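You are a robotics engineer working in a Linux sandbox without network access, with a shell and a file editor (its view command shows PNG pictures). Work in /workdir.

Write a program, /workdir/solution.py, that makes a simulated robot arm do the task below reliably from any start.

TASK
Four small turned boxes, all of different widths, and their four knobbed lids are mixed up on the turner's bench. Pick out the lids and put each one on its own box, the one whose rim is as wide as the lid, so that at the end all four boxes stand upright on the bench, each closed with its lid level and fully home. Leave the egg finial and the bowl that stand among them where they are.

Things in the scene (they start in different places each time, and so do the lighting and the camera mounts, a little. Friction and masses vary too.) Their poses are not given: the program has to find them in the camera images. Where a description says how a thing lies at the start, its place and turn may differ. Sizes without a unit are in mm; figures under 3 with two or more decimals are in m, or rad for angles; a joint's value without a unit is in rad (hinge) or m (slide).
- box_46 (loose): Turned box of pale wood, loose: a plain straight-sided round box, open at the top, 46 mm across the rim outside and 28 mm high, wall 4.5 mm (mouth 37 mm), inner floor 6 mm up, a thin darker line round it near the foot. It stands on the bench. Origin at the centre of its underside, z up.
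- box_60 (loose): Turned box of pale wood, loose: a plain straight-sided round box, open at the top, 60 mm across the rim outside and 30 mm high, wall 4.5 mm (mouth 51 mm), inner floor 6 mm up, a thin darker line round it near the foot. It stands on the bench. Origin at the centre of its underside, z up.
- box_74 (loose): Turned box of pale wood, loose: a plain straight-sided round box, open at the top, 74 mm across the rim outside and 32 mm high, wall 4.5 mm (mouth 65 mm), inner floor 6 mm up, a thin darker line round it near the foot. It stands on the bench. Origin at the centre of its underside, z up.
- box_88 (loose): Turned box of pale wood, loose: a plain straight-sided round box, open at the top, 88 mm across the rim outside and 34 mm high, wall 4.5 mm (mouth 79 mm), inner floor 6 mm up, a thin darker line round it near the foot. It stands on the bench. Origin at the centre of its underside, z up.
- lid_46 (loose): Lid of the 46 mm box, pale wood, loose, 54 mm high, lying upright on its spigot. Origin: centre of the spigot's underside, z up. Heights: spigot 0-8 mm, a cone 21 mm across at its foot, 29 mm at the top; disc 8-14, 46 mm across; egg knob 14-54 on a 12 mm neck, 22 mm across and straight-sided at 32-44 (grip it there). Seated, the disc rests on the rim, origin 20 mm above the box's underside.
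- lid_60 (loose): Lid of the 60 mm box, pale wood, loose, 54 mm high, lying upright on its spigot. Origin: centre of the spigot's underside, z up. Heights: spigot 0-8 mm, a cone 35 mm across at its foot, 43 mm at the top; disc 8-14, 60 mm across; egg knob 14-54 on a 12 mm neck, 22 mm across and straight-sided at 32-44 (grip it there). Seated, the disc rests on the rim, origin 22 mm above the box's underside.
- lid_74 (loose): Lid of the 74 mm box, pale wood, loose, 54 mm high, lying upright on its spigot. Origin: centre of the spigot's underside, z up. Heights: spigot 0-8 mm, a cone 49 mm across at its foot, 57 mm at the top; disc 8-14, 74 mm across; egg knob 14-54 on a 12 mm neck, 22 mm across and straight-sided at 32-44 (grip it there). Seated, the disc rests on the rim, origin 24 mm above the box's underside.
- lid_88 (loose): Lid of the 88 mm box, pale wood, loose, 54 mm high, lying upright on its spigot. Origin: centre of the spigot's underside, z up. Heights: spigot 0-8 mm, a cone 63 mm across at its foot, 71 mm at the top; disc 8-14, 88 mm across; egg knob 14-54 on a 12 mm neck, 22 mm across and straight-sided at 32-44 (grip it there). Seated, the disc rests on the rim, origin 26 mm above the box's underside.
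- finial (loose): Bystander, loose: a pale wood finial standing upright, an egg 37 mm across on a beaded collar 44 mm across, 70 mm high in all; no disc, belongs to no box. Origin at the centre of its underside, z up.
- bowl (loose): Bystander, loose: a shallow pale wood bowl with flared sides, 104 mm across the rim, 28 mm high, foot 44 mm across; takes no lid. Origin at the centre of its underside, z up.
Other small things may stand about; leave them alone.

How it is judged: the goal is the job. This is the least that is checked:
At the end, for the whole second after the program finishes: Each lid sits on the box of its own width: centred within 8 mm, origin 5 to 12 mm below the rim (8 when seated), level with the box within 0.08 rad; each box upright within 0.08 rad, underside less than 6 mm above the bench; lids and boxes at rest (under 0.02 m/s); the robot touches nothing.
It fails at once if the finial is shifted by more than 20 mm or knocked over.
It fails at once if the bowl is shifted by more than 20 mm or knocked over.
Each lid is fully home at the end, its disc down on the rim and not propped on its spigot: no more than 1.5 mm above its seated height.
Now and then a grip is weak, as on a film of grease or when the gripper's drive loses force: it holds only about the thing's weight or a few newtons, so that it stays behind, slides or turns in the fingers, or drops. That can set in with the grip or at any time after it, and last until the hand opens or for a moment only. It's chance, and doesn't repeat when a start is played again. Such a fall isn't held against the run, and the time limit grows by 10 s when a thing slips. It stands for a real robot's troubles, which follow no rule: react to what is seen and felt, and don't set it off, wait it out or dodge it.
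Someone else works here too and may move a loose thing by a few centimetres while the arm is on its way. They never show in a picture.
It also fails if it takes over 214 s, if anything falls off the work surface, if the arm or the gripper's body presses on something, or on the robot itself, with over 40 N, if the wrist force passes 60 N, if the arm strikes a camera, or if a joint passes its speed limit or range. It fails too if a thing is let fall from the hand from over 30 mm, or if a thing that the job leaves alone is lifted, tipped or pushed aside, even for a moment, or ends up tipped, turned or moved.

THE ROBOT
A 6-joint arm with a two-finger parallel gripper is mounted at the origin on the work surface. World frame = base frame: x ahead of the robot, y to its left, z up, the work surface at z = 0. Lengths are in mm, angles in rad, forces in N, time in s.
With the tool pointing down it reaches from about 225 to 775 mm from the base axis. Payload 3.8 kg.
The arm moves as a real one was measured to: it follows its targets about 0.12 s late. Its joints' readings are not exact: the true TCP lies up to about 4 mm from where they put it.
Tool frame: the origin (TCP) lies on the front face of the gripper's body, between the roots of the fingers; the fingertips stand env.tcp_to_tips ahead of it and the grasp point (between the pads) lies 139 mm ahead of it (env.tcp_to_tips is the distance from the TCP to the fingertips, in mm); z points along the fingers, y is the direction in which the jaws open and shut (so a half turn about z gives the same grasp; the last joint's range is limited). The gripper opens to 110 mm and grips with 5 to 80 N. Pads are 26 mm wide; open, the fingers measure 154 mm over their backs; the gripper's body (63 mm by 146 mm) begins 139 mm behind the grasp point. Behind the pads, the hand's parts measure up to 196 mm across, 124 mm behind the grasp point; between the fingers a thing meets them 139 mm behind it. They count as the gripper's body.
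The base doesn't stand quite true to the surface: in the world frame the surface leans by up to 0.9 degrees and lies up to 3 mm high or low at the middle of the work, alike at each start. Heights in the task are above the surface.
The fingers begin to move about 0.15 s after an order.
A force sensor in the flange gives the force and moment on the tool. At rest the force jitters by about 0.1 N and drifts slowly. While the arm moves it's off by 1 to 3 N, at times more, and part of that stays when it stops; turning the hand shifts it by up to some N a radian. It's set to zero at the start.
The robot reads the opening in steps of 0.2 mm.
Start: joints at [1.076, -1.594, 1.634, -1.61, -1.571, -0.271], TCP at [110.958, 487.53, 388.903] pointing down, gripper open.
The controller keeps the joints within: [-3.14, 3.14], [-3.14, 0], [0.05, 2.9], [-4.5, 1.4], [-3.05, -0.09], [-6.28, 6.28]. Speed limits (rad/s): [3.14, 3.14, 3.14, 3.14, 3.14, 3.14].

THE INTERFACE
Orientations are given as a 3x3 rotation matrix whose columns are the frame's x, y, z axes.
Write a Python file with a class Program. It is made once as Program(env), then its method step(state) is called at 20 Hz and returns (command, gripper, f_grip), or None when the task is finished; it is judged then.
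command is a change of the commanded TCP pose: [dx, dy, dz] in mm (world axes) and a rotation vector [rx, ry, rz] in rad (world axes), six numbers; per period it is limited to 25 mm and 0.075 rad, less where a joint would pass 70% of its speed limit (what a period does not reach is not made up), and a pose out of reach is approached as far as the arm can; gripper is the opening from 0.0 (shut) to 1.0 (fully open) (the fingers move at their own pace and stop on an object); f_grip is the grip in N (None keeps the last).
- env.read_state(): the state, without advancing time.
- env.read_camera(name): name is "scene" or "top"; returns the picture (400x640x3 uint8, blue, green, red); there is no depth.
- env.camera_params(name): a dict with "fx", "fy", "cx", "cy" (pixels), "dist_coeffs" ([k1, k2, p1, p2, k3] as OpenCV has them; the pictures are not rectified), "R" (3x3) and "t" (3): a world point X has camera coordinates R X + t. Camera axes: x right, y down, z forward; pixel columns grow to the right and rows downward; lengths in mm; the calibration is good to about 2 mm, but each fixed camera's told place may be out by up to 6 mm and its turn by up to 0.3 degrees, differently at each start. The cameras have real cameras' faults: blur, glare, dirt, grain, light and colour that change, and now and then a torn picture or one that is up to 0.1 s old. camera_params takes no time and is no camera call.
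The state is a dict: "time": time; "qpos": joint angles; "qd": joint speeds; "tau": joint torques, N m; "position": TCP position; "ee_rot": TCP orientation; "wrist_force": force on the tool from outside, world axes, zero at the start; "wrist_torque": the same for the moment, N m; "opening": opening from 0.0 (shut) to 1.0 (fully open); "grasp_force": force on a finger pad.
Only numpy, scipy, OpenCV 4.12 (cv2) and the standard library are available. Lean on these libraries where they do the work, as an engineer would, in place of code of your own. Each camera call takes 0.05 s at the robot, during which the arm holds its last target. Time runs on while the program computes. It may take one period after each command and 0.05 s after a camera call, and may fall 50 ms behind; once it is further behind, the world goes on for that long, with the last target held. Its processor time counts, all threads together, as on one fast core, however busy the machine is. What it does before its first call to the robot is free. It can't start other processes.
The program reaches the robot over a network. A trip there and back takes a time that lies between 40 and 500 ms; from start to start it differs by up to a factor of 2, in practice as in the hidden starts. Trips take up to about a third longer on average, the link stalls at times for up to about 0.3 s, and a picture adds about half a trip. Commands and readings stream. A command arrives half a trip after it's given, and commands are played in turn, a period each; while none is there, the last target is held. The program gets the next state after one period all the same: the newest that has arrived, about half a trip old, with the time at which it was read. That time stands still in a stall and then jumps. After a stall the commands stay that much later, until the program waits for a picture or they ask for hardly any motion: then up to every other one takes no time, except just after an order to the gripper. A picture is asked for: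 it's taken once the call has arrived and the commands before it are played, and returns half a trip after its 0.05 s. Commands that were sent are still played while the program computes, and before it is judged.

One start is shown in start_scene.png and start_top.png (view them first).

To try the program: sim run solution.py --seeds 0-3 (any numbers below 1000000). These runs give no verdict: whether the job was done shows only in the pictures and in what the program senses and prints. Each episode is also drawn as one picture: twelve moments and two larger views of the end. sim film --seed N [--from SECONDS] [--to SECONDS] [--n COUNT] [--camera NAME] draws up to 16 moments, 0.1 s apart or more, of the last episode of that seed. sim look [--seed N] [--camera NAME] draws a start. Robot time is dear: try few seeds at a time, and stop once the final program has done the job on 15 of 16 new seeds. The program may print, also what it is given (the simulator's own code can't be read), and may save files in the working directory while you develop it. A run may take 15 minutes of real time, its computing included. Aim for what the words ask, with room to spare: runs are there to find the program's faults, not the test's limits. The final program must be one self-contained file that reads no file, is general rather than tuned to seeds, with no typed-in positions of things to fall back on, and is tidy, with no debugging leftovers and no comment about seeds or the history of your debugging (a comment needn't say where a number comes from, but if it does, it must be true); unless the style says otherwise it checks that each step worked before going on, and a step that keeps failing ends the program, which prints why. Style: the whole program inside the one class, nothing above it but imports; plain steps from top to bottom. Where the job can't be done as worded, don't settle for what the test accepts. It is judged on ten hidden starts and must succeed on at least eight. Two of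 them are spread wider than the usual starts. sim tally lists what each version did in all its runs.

View /workdir/start_scene.png

View /workdir/start_top.png

```bash
cd /workdir; ls -la; sim --help; sim run --help; sim look --help; sim film --help; nproc; python3 -V
```

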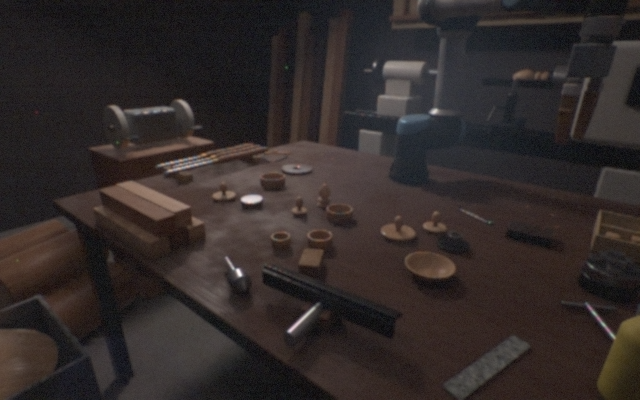

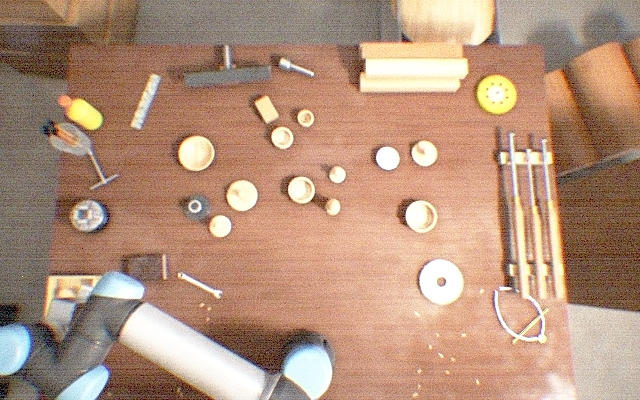

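```text
total 968
drwxr-xr-x  3 agent agent   4096 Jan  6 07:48 .
drwxr-xr-x 23 root  root    4096 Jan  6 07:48 ..
drwxr-xr-x  2 agent agent   4096 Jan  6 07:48 pics
-rw-r--r--  1 agent agent 384642 Jan  1  1970 start_scene.png
-rw-r--r--  1 agent agent 590783 Jan  1  1970 start_top.png
usage: sim [-h] {run,look,film,tally} ...

positional arguments:
  {run,look,film,tally}

options:
  -h, --help            show this help message and exit
usage: sim run [-h] [--seeds SEEDS] [--film] program

positional arguments:
  program

options:
  -h, --help     show this help message and exit
  --seeds SEEDS
  --film
usage: sim look [-h] [--seed SEED] [--camera CAMERA]

options:
  -h, --help       show this help message and exit
  --seed SEED
  --camera CAMERA
usage: sim film [-h] [--seed SEED] [--from START] [--to STOP] [--n N]
                [--camera CAMERA]

options:
  -h, --help       show this help message and exit
  --seed SEED
  --from START
  --to STOP
  --n N
  --camera CAMERA
4
Python 3.13.15
```

```bash
cd /workdir; for s in 1 2 3; do sim look --seed $s --camera top; sim look --seed $s --camera scene; done; ls pics; sim tally; python3 -c "import cv2,scipy,numpy,matplotlib; print(cv2.__version__)"
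```

```text
picture: /workdir/pics/look_1.png
picture: /workdir/pics/look_2.png
picture: /workdir/pics/look_3.png
picture: /workdir/pics/look_4.png
picture: /workdir/pics/look_5.png
picture: /workdir/pics/look_6.png
look_1.png
look_2.png
look_3.png
look_4.png
look_5.png
look_6.png
no runs yet
Traceback (most recent call last):
  File "<string>", line 1, in <module>
    import cv2,scipy,numpy,matplotlib; print(cv2.__version__)
    ^^^^^^^^^^^^^^^^^^^^^^^^^^^^^^^^^
ModuleNotFoundError: No module named 'matplotlib'
```

```bash
cd /workdir; python3 -c "
import cv2,numpy as np
im=[cv2.imread(f'pics/look_{i}.png') for i in range(1,7)]
print([i.shape for i in im])
cv2.imwrite('m.png',np.vstack([np.hstack(im[i:i+2]) for i in (0,2,4)]))
a=cv2.imread('start_top.png')[80:260,160:460]
b=cv2.imread('start_scene.png')[150:300,190:490]
cv2.imwrite('z.png',cv2.resize(np.vstack([a,b]),None,fx=4,fy=4,interpolation=cv2.INTER_CUBIC))
"
```

View /workdir/m.png

View /workdir/z.png

```text
[(400, 640, 3), (400, 640, 3), (400, 640, 3), (400, 640, 3), (400, 640, 3), (400, 640, 3)]
```

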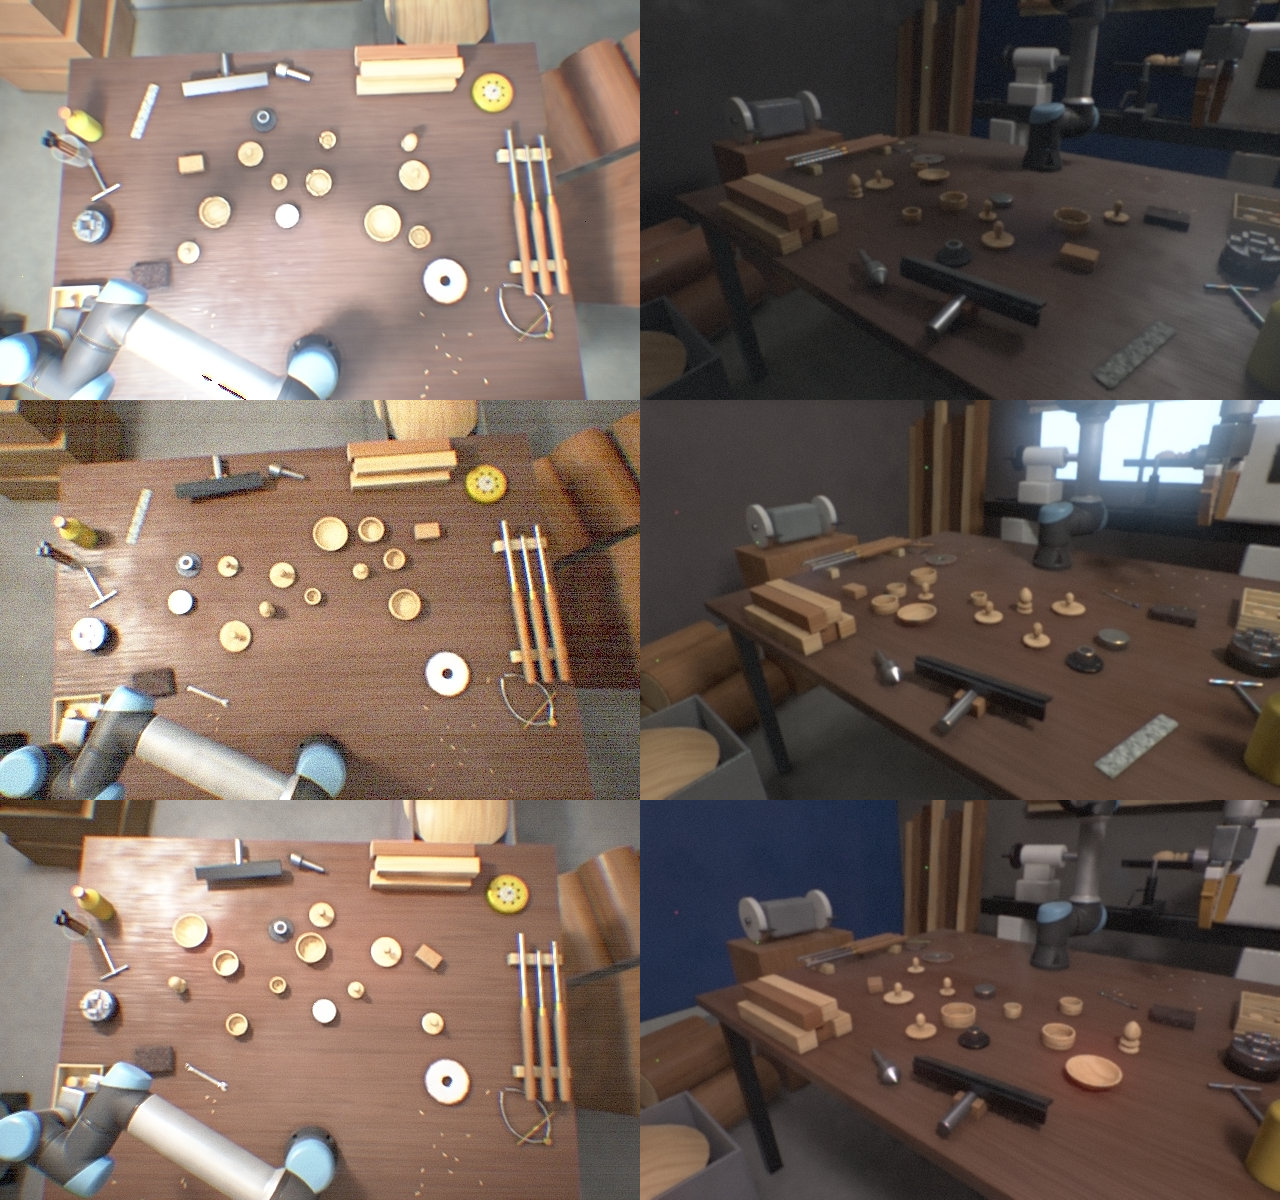

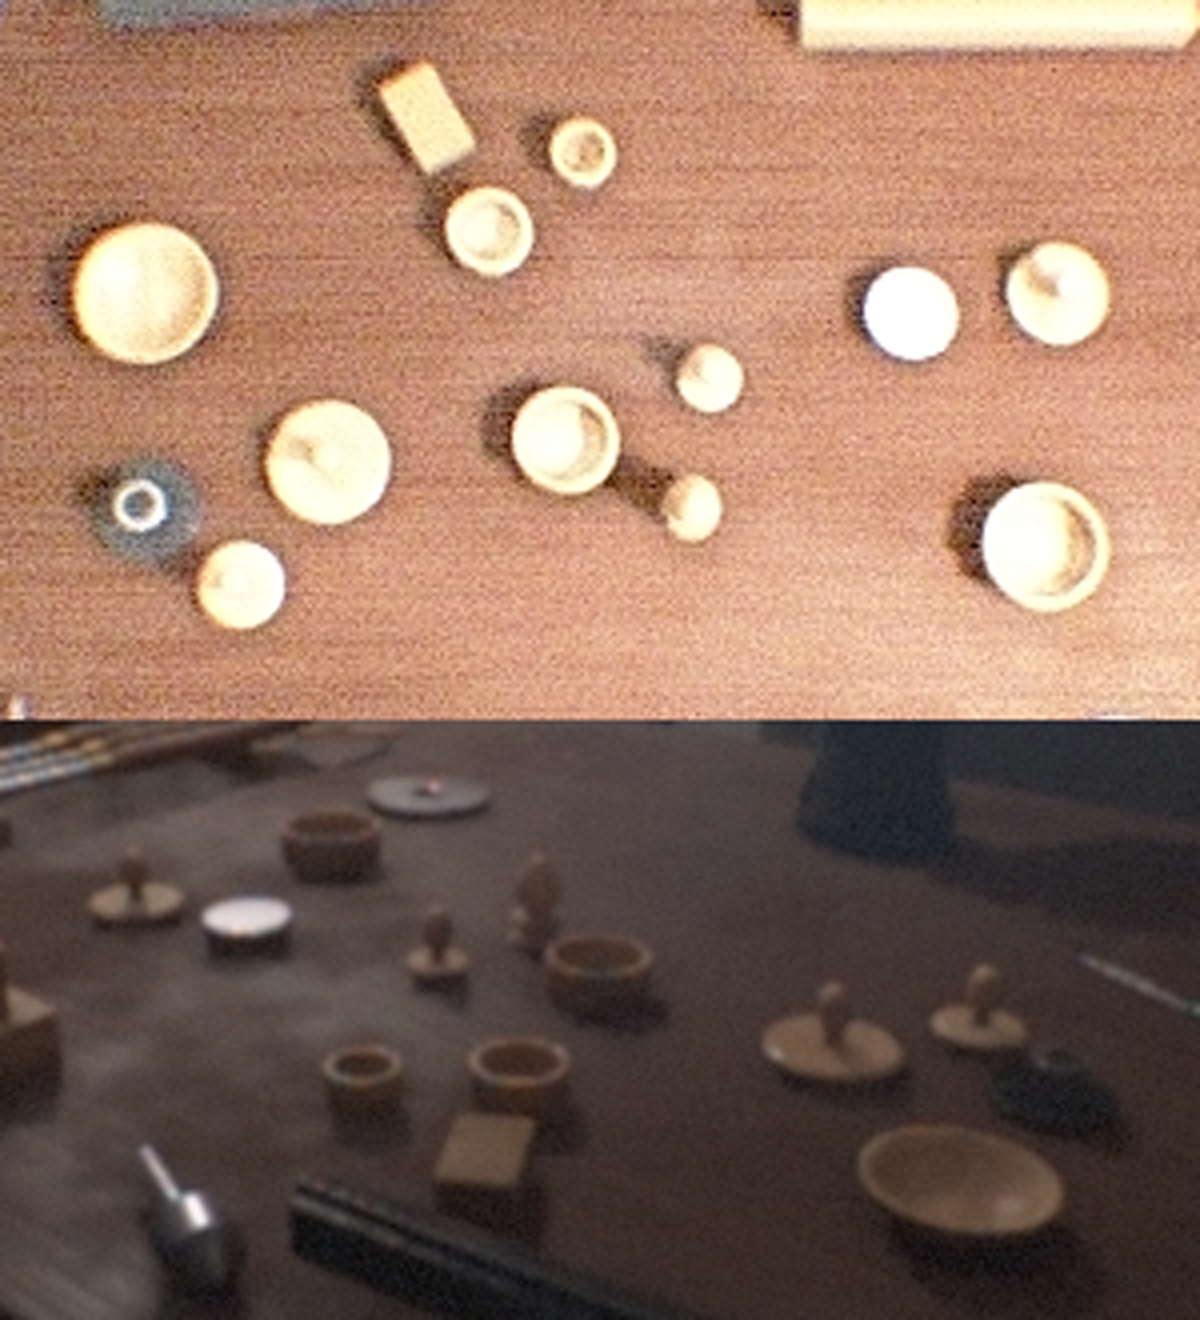

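```bash
cd /workdir; mkdir -p data; cat > probe.py <<'E'
import numpy as np, pickle, time, os
class Program:
    def __init__(s, env):
        s.env=env
    def step(s, st):
        e=s.env
        d={'par':{c:e.camera_params(c) for c in('top','scene')},'top':[],'scene':[],'st':st}
        T=[st['time']]
        for i in range(3):
            for c in('top','scene'):
                d[c].append(e.read_camera(c)); T.append(e.read_state()['time'])
        n=len(os.listdir('data'))
        pickle.dump(d,open(f'data/p{n:02d}.pkl','wb'))
        print(n,np.round(T,2), e.tcp_to_tips)
        if n==0: print(d['par'],st,[a for a in dir(e) if a[0]!='_'])
        return None
E
time sim run probe.py --seeds 0-3; ls data pics
```

```text
seed 0: ran (3.99 s)
  peaks (forces smoothed over 0.04 s; joint_speed as a share of its limit): {'wrist_N': 0.03, 'joint_speed': 0.0}
  printed:
    2 [0.   0.33 0.76 1.22 1.68 2.13 2.57] 157.79999999999998
seed 1: ran (5.31 s)
  peaks (forces smoothed over 0.04 s; joint_speed as a share of its limit): {'wrist_N': 0.03, 'joint_speed': 0.0}
  printed:
    3 [0.   0.45 1.12 1.78 2.48 3.13 3.78] 157.79999999999998
seed 2: ran (3.75 s)
  peaks (forces smoothed over 0.04 s; joint_speed as a share of its limit): {'wrist_N': 0.03, 'joint_speed': 0.0}
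  printed:
    1 [0.   0.28 0.68 1.09 1.48 1.92 2.33] 157.79999999999998
seed 3: ran (4.09 s)
  peaks (forces smoothed over 0.04 s; joint_speed as a share of its limit): {'wrist_N': 0.03, 'joint_speed': 0.0}
  printed:
    0 [0.   0.32 0.78 1.27 1.73 2.19 2.66] 157.79999999999998
    {'top': {'fx': 492.14, 'fy': 492.14, 'cx': 316.42, 'cy': 177.2, 'dist_coeffs': array([0., 0., 0., 0., 0.]), 'R': array([[ 0.02302271, -0.9997343 ,  0.00113153],
           [-0.98308703, -0.02284501, -0.18170857],
           [ 0.18168614,  0.00307103, -0.98335178]]), 't': array([ -20.10986552,  497.54517931, 1397.29696792])}, 'scene': {'fx': 358.1666666666667, 'fy': 358.00000000000006, 'cx': 320.3333333333333, 'cy': 199.83333333333334, 'dist_coeffs': array([-0.028 ,  0.0185,  0.    ,  0.    ,  0.    ]), 'R': array([[-0.6113318 ,  0.79133053, -0.00833227],
           [ 0.31835052,  0.2362708 , -0.91805722],
           [-0.72451803, -0.56389015, -0.39636034]]), 't': array([ 342.11246457, -137.04740653, 1375.30153258])}} {'time': 0.0, 'qpos': array([ 1.075704, -1.594296,  1.6338  , -1.610304, -1.570788, -0.271296]), 'qd': array([-7.44707200e-05,  5.40266186e-04,  6.10269908e-04,  6.65030194e-04,
           -5.07952882e-04, -5.02269450e-04]), 'tau': array([-1.50964073e-01, -2.30381888e+01, -2.45971039e+01, -2.83220823e+00,
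            8.99298554e-03, -1.12705219e-03]), 'position': array([110.95459829, 487.53304521, 388.90148226]), 'ee_rot': array([[-2.21932867e-01, -9.75061948e-01, -5.58176663e-06],
           [-9.75061948e-01,  2.21932867e-01,  7.18831206e-06],
           [-5.77027209e-06,  7.03789095e-06, -1.00000000e+00]]), 'wrist_force': array([0., 0., 0.]), 'wrist_torque': array([-0.00836917,  0.00131084,  0.00638003]), 'grasp_force': 0.0, 'opening': 0.9993846153846154} ['PlanningError', 'camera_params', 'read_camera', 'read_state', 'tcp_to_tips']
4 run
data:
p00.pkl
p01.pkl
p02.pkl
p03.pkl

pics:
look_1.png
look_2.png
look_3.png
look_4.png
look_5.png
look_6.png

real	0m6.605s
user	0m0.031s
sys	0m0.000s
```

```bash
cd /workdir; mv data/p02.pkl data/s000.pkl; mv data/p03.pkl data/s001.pkl; mv data/p01.pkl data/s002.pkl; mv data/p00.pkl data/s003.pkl
sed -i "s/n=len(os.listdir('data'))/n=int(abs(d['par']['top']['t'][0])*1e6)%100000+100/" probe.py
sim run probe.py --seeds 4-23 > log.txt; python3 - <<'E'
import re,os
t=open('log.txt').read()
for m in re.finditer(r'seed (\d+):.*?printed:\s+(\d+) (\[.*?\])',t,re.S):
    os.rename(f'data/p{m[2]}.pkl',f'data/s{int(m[1]):03d}.pkl'); print(m[1],m[3])
import pickle,glob,numpy as np,cv2
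T=[];S=[]
for f in sorted(glob.glob('data/s*.pkl')):
    d=pickle.load(open(f,'rb'))
    print(f,[(np.round(-p['R'].T@p['t']),round(p['fx'])) for p in d['par'].values()])
    T.append(d['top'][0][60:320,120:520]); S.append(d['scene'][0][120:340,130:530])
for n,L in(('T',T),('S',S)):
    cv2.imwrite(n+'.png',np.vstack([np.hstack(L[i:i+4]) for i in range(0,24,4)]))
E
```

View /workdir/T.png

View /workdir/S.png

```text
4 [0.   0.37 0.88 1.42 1.93 2.48 2.99]
5 [0.   0.42 1.04 1.68 2.3  2.92 3.57]
6 [0.   0.3  0.72 1.31 1.74 2.17 2.59]
7 [0.   0.32 0.77 1.23 1.71 2.17 2.61]
8 [0.   0.53 1.21 1.91 2.63 3.35 4.03]
9 [0.   0.38 0.95 1.47 1.98 2.5  3.04]
10 [0.   0.42 1.08 1.69 2.33 2.97 3.58]
11 [0.   0.31 0.72 1.14 1.57 1.96 2.39]
12 [0.   0.32 0.82 1.32 1.79 2.27 2.74]
13 [0.   0.37 0.9  1.38 1.88 2.39 2.88]
14 [0.   0.5  1.16 1.83 2.58 3.24 3.95]
15 [0.   0.29 0.68 1.08 1.49 1.88 2.31]
16 [0.   0.36 0.87 1.36 1.86 2.35 2.88]
17 [0.   0.44 1.1  1.78 2.45 3.11 3.74]
18 [0.   0.32 0.76 1.19 1.64 2.08 2.68]
19 [0.   0.43 1.   1.62 2.19 2.8  3.38]
20 [0.   0.48 1.09 1.74 2.49 3.12 3.73]
21 [0.   0.41 0.99 1.58 2.2  2.78 3.37]
22 [0.   0.28 0.68 1.08 1.48 1.88 2.27]
23 [0.   0.42 1.02 1.62 2.22 2.82 3.43]
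data/s000.pkl [(array([ 229.,  -24., 1437.]), 492), (array([1231.,  547.,  435.]), 358)]
data/s001.pkl [(array([ 211.,  -13., 1458.]), 492), (array([1233.,  525.,  397.]), 358)]
data/s002.pkl [(array([ 223.,    4., 1464.]), 492), (array([1250.,  553.,  421.]), 358)]
data/s003.pkl [(array([ 236.,  -13., 1464.]), 492), (array([1249.,  537.,  422.]), 358)]
data/s004.pkl [(array([ 212.,  -26., 1462.]), 492), (array([1247.,  562.,  422.]), 358)]
data/s005.pkl [(array([ 2.210e+02, -1.000e+00,  1.449e+03]), 492), (array([1237.,  534.,  421.]), 358)]
data/s006.pkl [(array([ 248.,  -27., 1452.]), 492), (array([1232.,  541.,  428.]), 358)]
data/s007.pkl [(array([ 208.,  -23., 1442.]), 492), (array([1225.,  529.,  396.]), 358)]
data/s008.pkl [(array([ 243.,   -5., 1454.]), 492), (array([1264.,  546.,  396.]), 358)]
data/s009.pkl [(array([ 222.,  -14., 1463.]), 492), (array([1238.,  553.,  408.]), 358)]
data/s010.pkl [(array([ 248.,  -23., 1469.]), 492), (array([1234.,  551.,  419.]), 358)]
data/s011.pkl [(array([ 218.,  -21., 1469.]), 492), (array([1225.,  563.,  420.]), 358)]
data/s012.pkl [(array([ 231.,   -7., 1451.]), 492), (array([1237.,  552.,  431.]), 358)]
data/s013.pkl [(array([ 246.,  -16., 1465.]), 492), (array([1255.,  548.,  424.]), 358)]
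data/s014.pkl [(array([ 242.,  -14., 1456.]), 492), (array([1249.,  536.,  414.]), 358)]
data/s015.pkl [(array([ 219.,   -9., 1464.]), 492), (array([1233.,  522.,  407.]), 358)]
data/s016.pkl [(array([ 222.,  -36., 1461.]), 492), (array([1255.,  543.,  407.]), 358)]
data/s017.pkl [(array([ 249.,   -2., 1448.]), 492), (array([1244.,  531.,  420.]), 358)]
data/s018.pkl [(array([ 232.,  -31., 1461.]), 492), (array([1243.,  550.,  401.]), 358)]
data/s019.pkl [(array([ 245.,  -21., 1457.]), 492), (array([1259.,  540.,  411.]), 358)]
data/s020.pkl [(array([ 244.,    4., 1464.]), 492), (array([1243.,  531.,  436.]), 358)]
data/s021.pkl [(array([ 243.,    3., 1448.]), 492), (array([1232.,  527.,  436.]), 358)]
data/s022.pkl [(array([ 216.,  -26., 1436.]), 492), (array([1243.,  563.,  429.]), 358)]
data/s023.pkl [(array([ 234.,  -10., 1471.]), 492), (array([1237.,  551.,  411.]), 358)]
```

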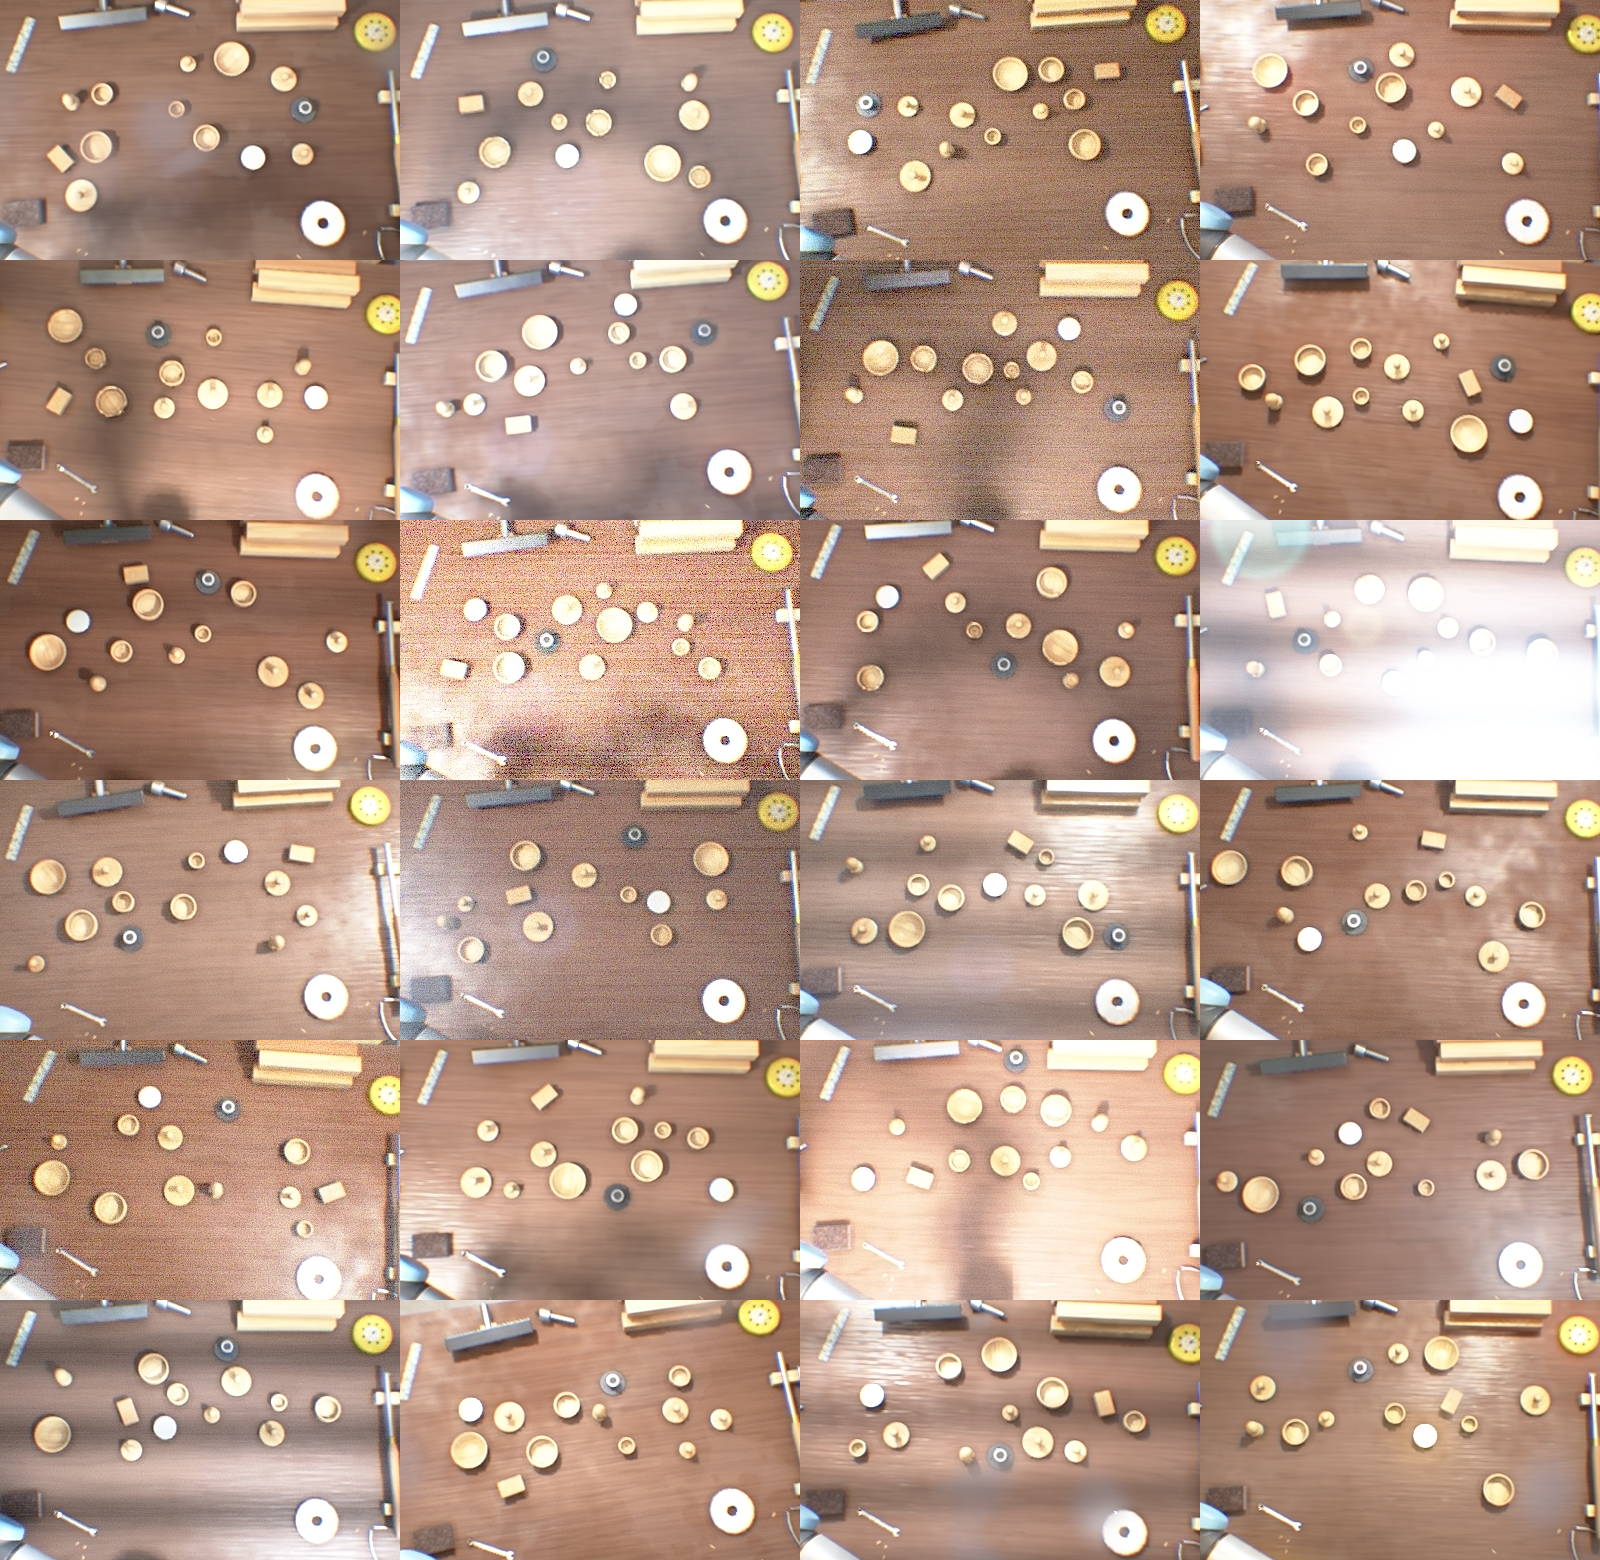

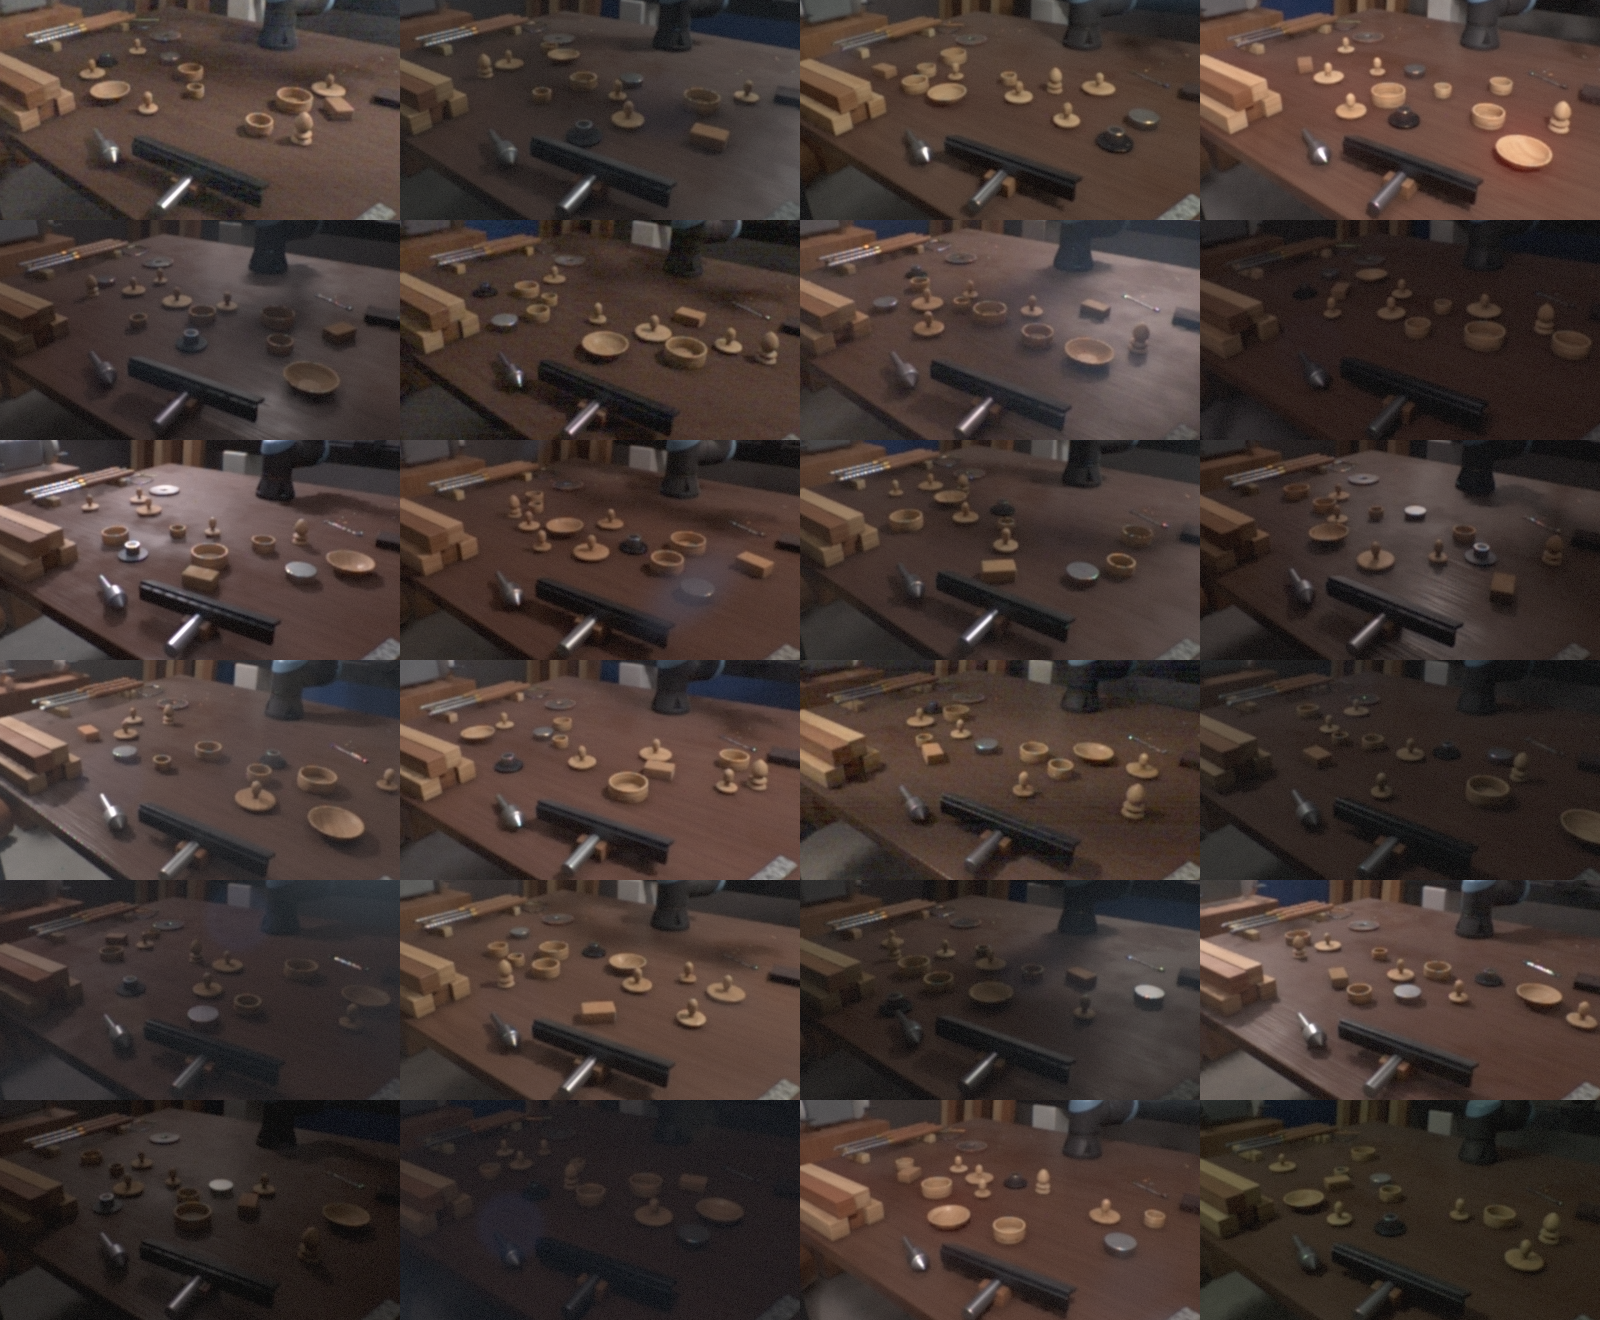

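```bash
cd /workdir; python3 - <<'E'
import pickle,glob,numpy as np,cv2
rows=[]
for s in (11,18,9,20,21):
    d=pickle.load(open(f'data/s{s:03d}.pkl','rb'))
    a=np.mean(d['top'],0)[90:270,130:500]; b=np.mean(d['scene'],0)[130:310,150:520]
    lo,hi=np.percentile(b,[1,99.7]); b=(b-lo)/(hi-lo)*255
    if s==11: a=(a-160)*255/95
    rows.append(np.hstack([a,b]))
cv2.imwrite('z.png',cv2.resize(np.clip(np.vstack(rows),0,255).astype('uint8'),None,fx=2.2,fy=2.2,interpolation=cv2.INTER_CUBIC))
for f in sorted(glob.glob('data/s*.pkl')):
    d=pickle.load(open(f,'rb'))
    o=[]
    for c in('top','scene'):
        g=[cv2.cvtColor(i,cv2.COLOR_BGR2GRAY).astype('f4')[80:300,130:500] for i in d[c]]
        o.append((np.round([x.mean() for x in g],1).tolist(),round(float((g[0]-g[1]).std()/1.41),1),np.round([cv2.phaseCorrelate(cv2.GaussianBlur(g[0],(0,0),1),cv2.GaussianBlur(g[k],(0,0),1),cv2.createHanningWindow((370,220),5))[0] for k in(1,2)],2).ravel().tolist()))
    print(f[-7:-4],o)
E
```

View /workdir/z.png

```text
000 [([132.6999969482422, 132.6999969482422, 132.6999969482422], 0.3, [0.49, 0.5, 0.5, 0.5]), ([77.69999694824219, 75.69999694824219, 68.5999984741211], 7.2, [0.54, 0.52, 0.47, 0.51])]
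001 [([167.60000610351562, 167.60000610351562, 167.60000610351562], 1.1, [0.5, 0.51, 0.5, 0.5]), ([51.900001525878906, 51.79999923706055, 62.20000076293945], 2.8, [0.47, 0.51, 0.5, 0.52])]
002 [([142.60000610351562, 143.39999389648438, 142.3000030517578], 13.9, [0.5, 0.52, 0.49, 0.51]), ([66.30000305175781, 62.0, 62.099998474121094], 2.6, [0.54, 0.5, 0.55, 0.49])]
003 [([152.6999969482422, 152.60000610351562, 152.5], 3.5, [0.52, 0.51, 0.5, 0.49]), ([83.9000015258789, 73.5999984741211, 73.5], 3.6, [0.49, 0.52, 0.53, 0.52])]
004 [([147.8000030517578, 145.3000030517578, 147.89999389648438], 5.9, [0.51, 0.5, 0.5, 0.49]), ([55.099998474121094, 51.20000076293945, 52.900001525878906], 3.6, [0.46, 0.46, 0.49, 0.49])]
005 [([168.10000610351562, 168.10000610351562, 168.10000610351562], 0.3, [0.5, 0.5, 0.5, 0.5]), ([57.099998474121094, 64.5, 57.400001525878906], 3.9, [0.5, 0.53, 0.52, 0.53])]
006 [([148.8000030517578, 148.89999389648438, 149.1999969482422], 16.3, [0.54, 0.49, 0.54, 0.5]), ([76.0, 76.0, 86.5999984741211], 2.3, [0.47, 0.52, 0.46, 0.51])]
007 [([141.0, 141.39999389648438, 141.10000610351562], 0.9, [0.5, 0.5, 0.51, 0.5]), ([32.70000076293945, 32.70000076293945, 32.70000076293945], 3.7, [0.52, 0.49, 0.51, 0.54])]
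008 [([121.9000015258789, 120.0999984741211, 121.9000015258789], 7.0, [0.53, 0.52, 0.53, 0.5]), ([78.0999984741211, 78.0999984741211, 78.0999984741211], 2.3, [0.51, 0.5, 0.49, 0.51])]
009 [([190.89999389648438, 191.1999969482422, 190.5], 27.2, [0.52, 0.51, 0.51, 0.49]), ([58.099998474121094, 51.70000076293945, 61.29999923706055], 3.3, [0.48, 0.51, 0.52, 0.52])]
010 [([139.0, 139.10000610351562, 138.89999389648438], 4.0, [0.5, 0.52, 0.49, 0.49]), ([55.900001525878906, 55.900001525878906, 55.900001525878906], 2.6, [0.5, 0.51, 0.5, 0.5])]
011 [([225.1999969482422, 224.0, 223.89999389648438], 14.5, [0.5, 0.59, 0.49, 0.65]), ([48.5, 45.20000076293945, 48.5], 3.2, [0.47, 0.48, 0.49, 0.5])]
012 [([165.8000030517578, 165.8000030517578, 165.8000030517578], 4.1, [0.51, 0.51, 0.51, 0.53]), ([76.9000015258789, 76.9000015258789, 74.5999984741211], 2.0, [0.49, 0.5, 0.49, 0.5])]
013 [([150.5, 150.6999969482422, 150.60000610351562], 12.4, [0.51, 0.53, 0.52, 0.47]), ([74.30000305175781, 75.30000305175781, 77.30000305175781], 2.3, [0.51, 0.52, 0.53, 0.53])]
014 [([170.60000610351562, 169.3000030517578, 173.8000030517578], 6.7, [0.51, 0.49, 0.5, 0.51]), ([64.80000305175781, 64.0999984741211, 65.30000305175781], 4.3, [0.47, 0.5, 0.5, 0.52])]
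015 [([147.89999389648438, 147.89999389648438, 147.89999389648438], 2.9, [0.52, 0.47, 0.5, 0.47]), ([37.29999923706055, 37.5, 37.5], 3.5, [0.46, 0.47, 0.47, 0.47])]
016 [([159.3000030517578, 159.39999389648438, 159.3000030517578], 13.9, [0.48, 0.5, 0.51, 0.49]), ([48.5, 44.70000076293945, 56.79999923706055], 2.9, [0.51, 0.51, 0.53, 0.51])]
017 [([159.5, 160.5, 160.6999969482422], 5.3, [0.51, 0.48, 0.5, 0.49]), ([69.5, 59.400001525878906, 59.099998474121094], 3.2, [0.49, 0.5, 0.53, 0.49])]
018 [([209.3000030517578, 209.60000610351562, 209.60000610351562], 3.6, [0.54, 0.52, 0.51, 0.49]), ([45.599998474121094, 43.20000076293945, 43.29999923706055], 4.4, [0.53, 0.55, 0.51, 0.5])]
019 [([144.39999389648438, 144.39999389648438, 144.39999389648438], 0.5, [0.5, 0.51, 0.5, 0.51]), ([75.0, 77.80000305175781, 77.80000305175781], 2.4, [0.51, 0.5, 0.51, 0.53])]
020 [([156.60000610351562, 159.0, 162.10000610351562], 23.8, [0.48, 0.49, 0.48, 0.46]), ([33.900001525878906, 33.900001525878906, 33.900001525878906], 3.6, [0.55, 0.52, 0.5, 0.49])]
021 [([161.0, 160.89999389648438, 160.6999969482422], 2.0, [0.49, 0.5, 0.5, 0.5]), ([33.0, 32.900001525878906, 33.0], 3.7, [0.51, 0.47, 0.53, 0.5])]
022 [([154.60000610351562, 157.3000030517578, 154.6999969482422], 21.6, [0.47, 0.46, 0.5, 0.5]), ([69.5, 69.5, 60.900001525878906], 2.2, [0.52, 0.51, 0.45, 0.5])]
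023 [([152.89999389648438, 152.89999389648438, 152.89999389648438], 0.3, [0.49, 0.5, 0.5, 0.49]), ([42.900001525878906, 42.29999923706055, 39.79999923706055], 3.2, [0.48, 0.5, 0.5, 0.5])]
```

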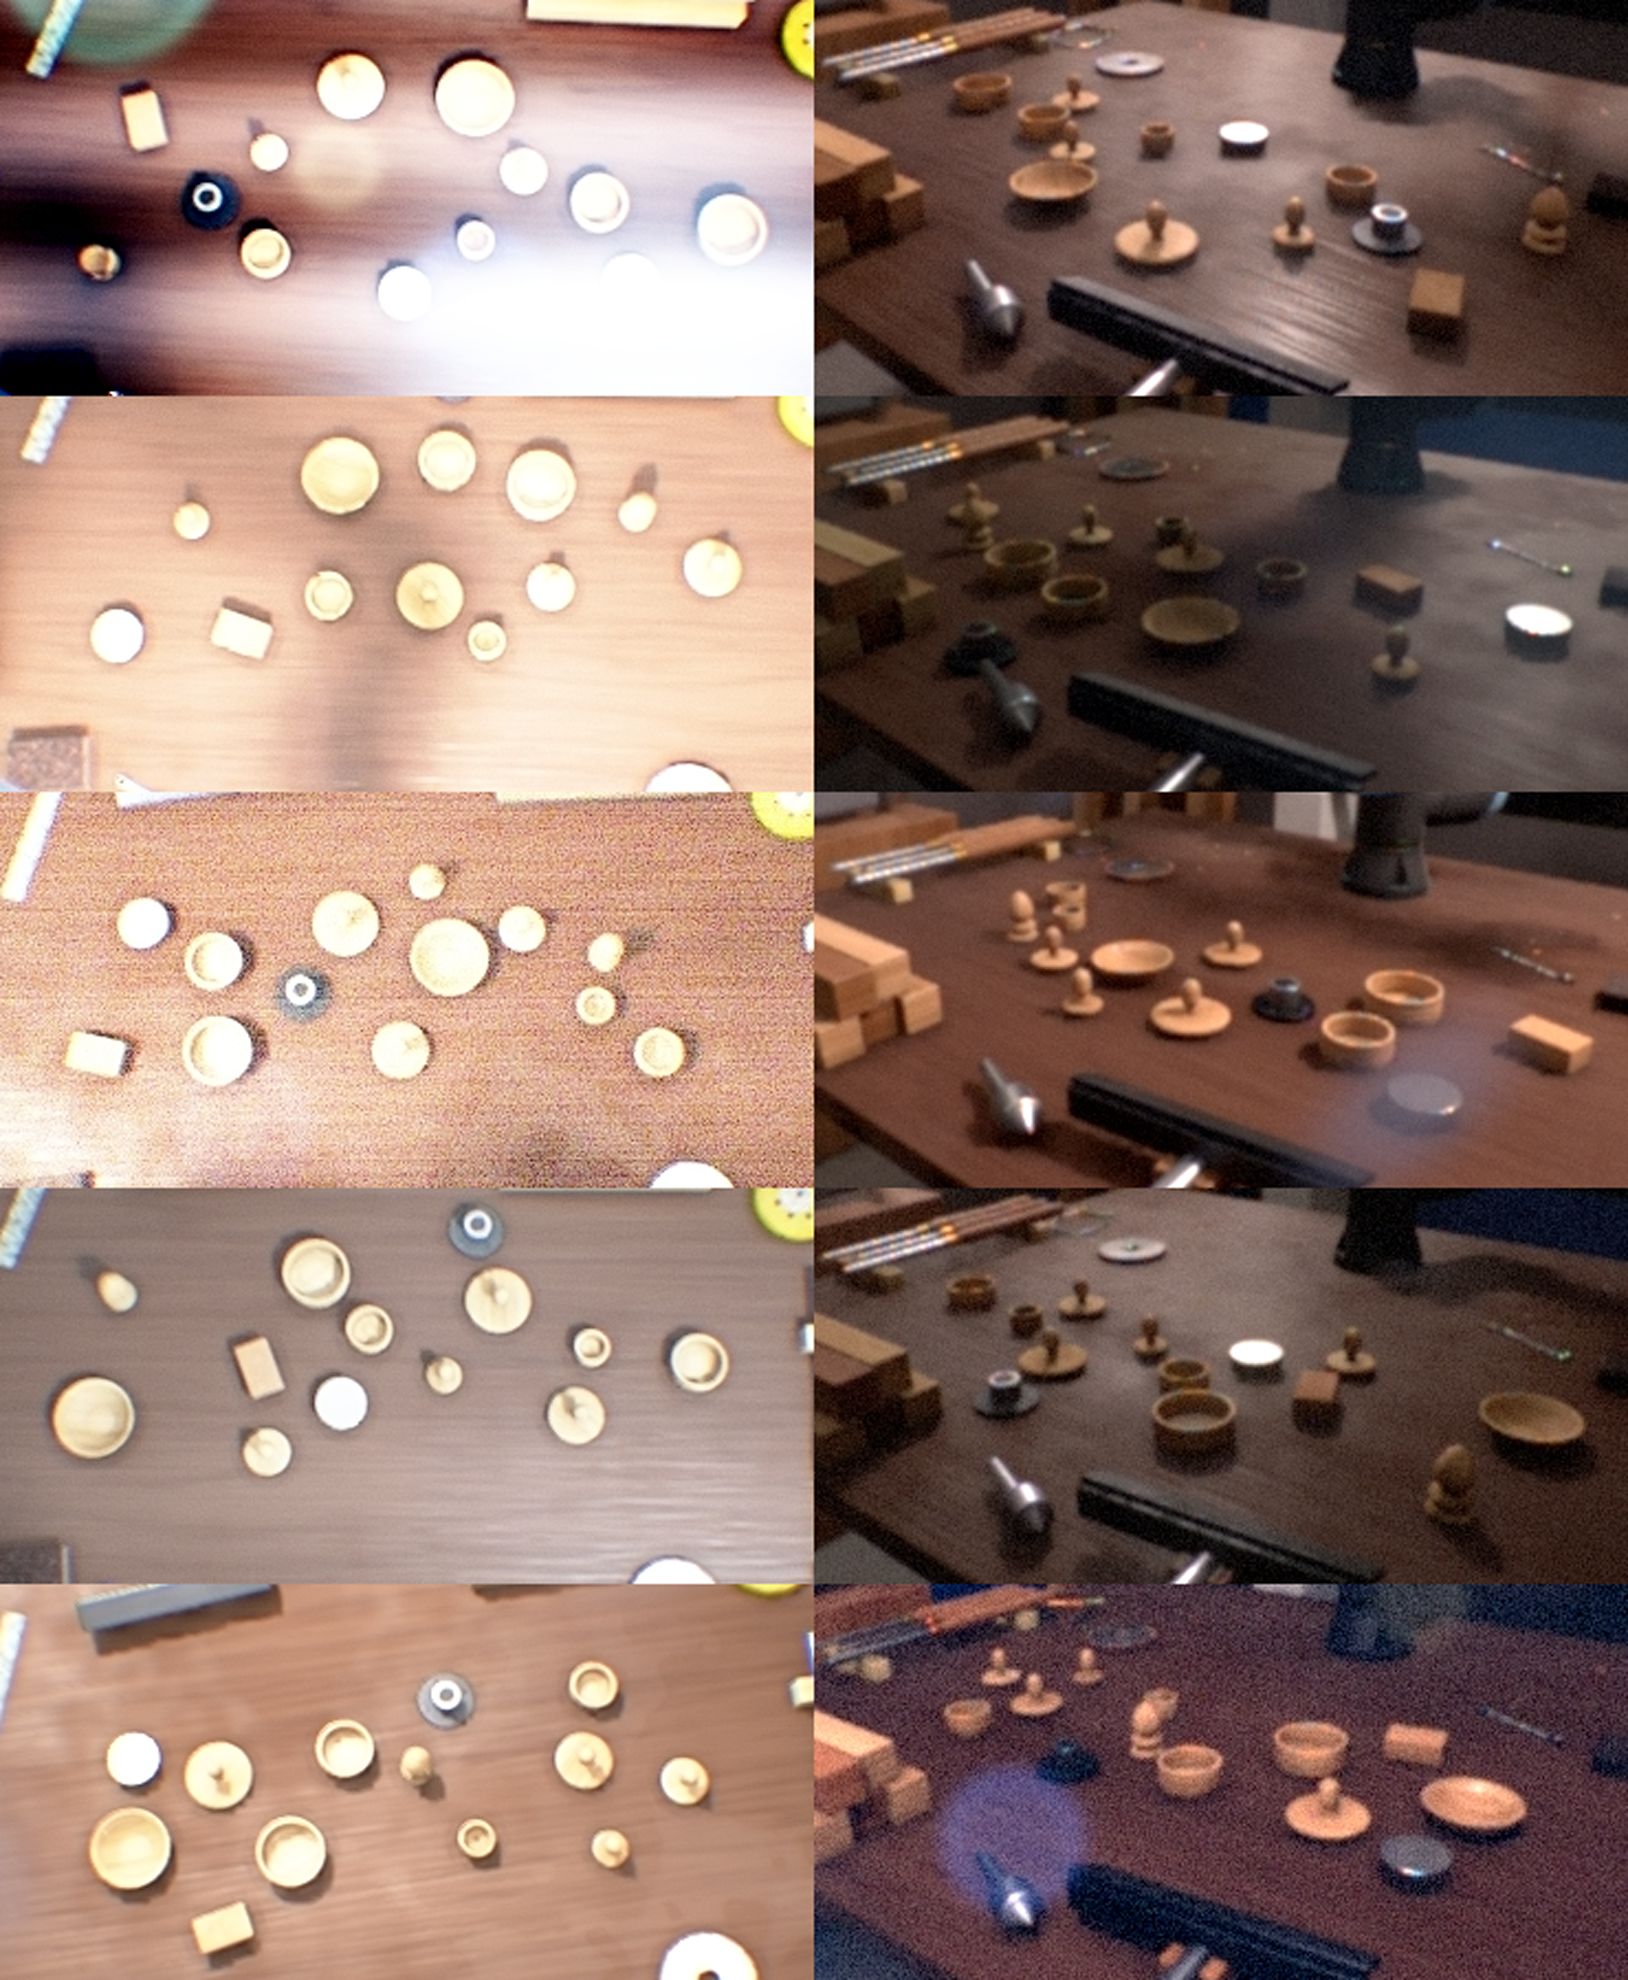

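```bash
cd /workdir; python3 - <<'E'
import pickle,glob,numpy as np,cv2
rows=[]
for s in (0,4,6,11,16,18,20,21,23):
    d=pickle.load(open(f'data/s{s:03d}.pkl','rb'))
    b=np.mean(d['scene'][:2],0).astype('f4')[130:310,150:520]
    r=[]
    for w in([-1,1,0],[-1,.5,.5],[-.7,.6,.4],[-1,1.4,0]):
        f=cv2.GaussianBlur(b@np.float32(w),(0,0),.8); lo,hi=np.percentile(f,[1,99.7]); r.append((f-lo)/(hi-lo)*255)
    rows.append(np.hstack(r))
cv2.imwrite('z.png',np.clip(np.vstack(rows),0,255).astype('uint8'))
E
```

View /workdir/z.png

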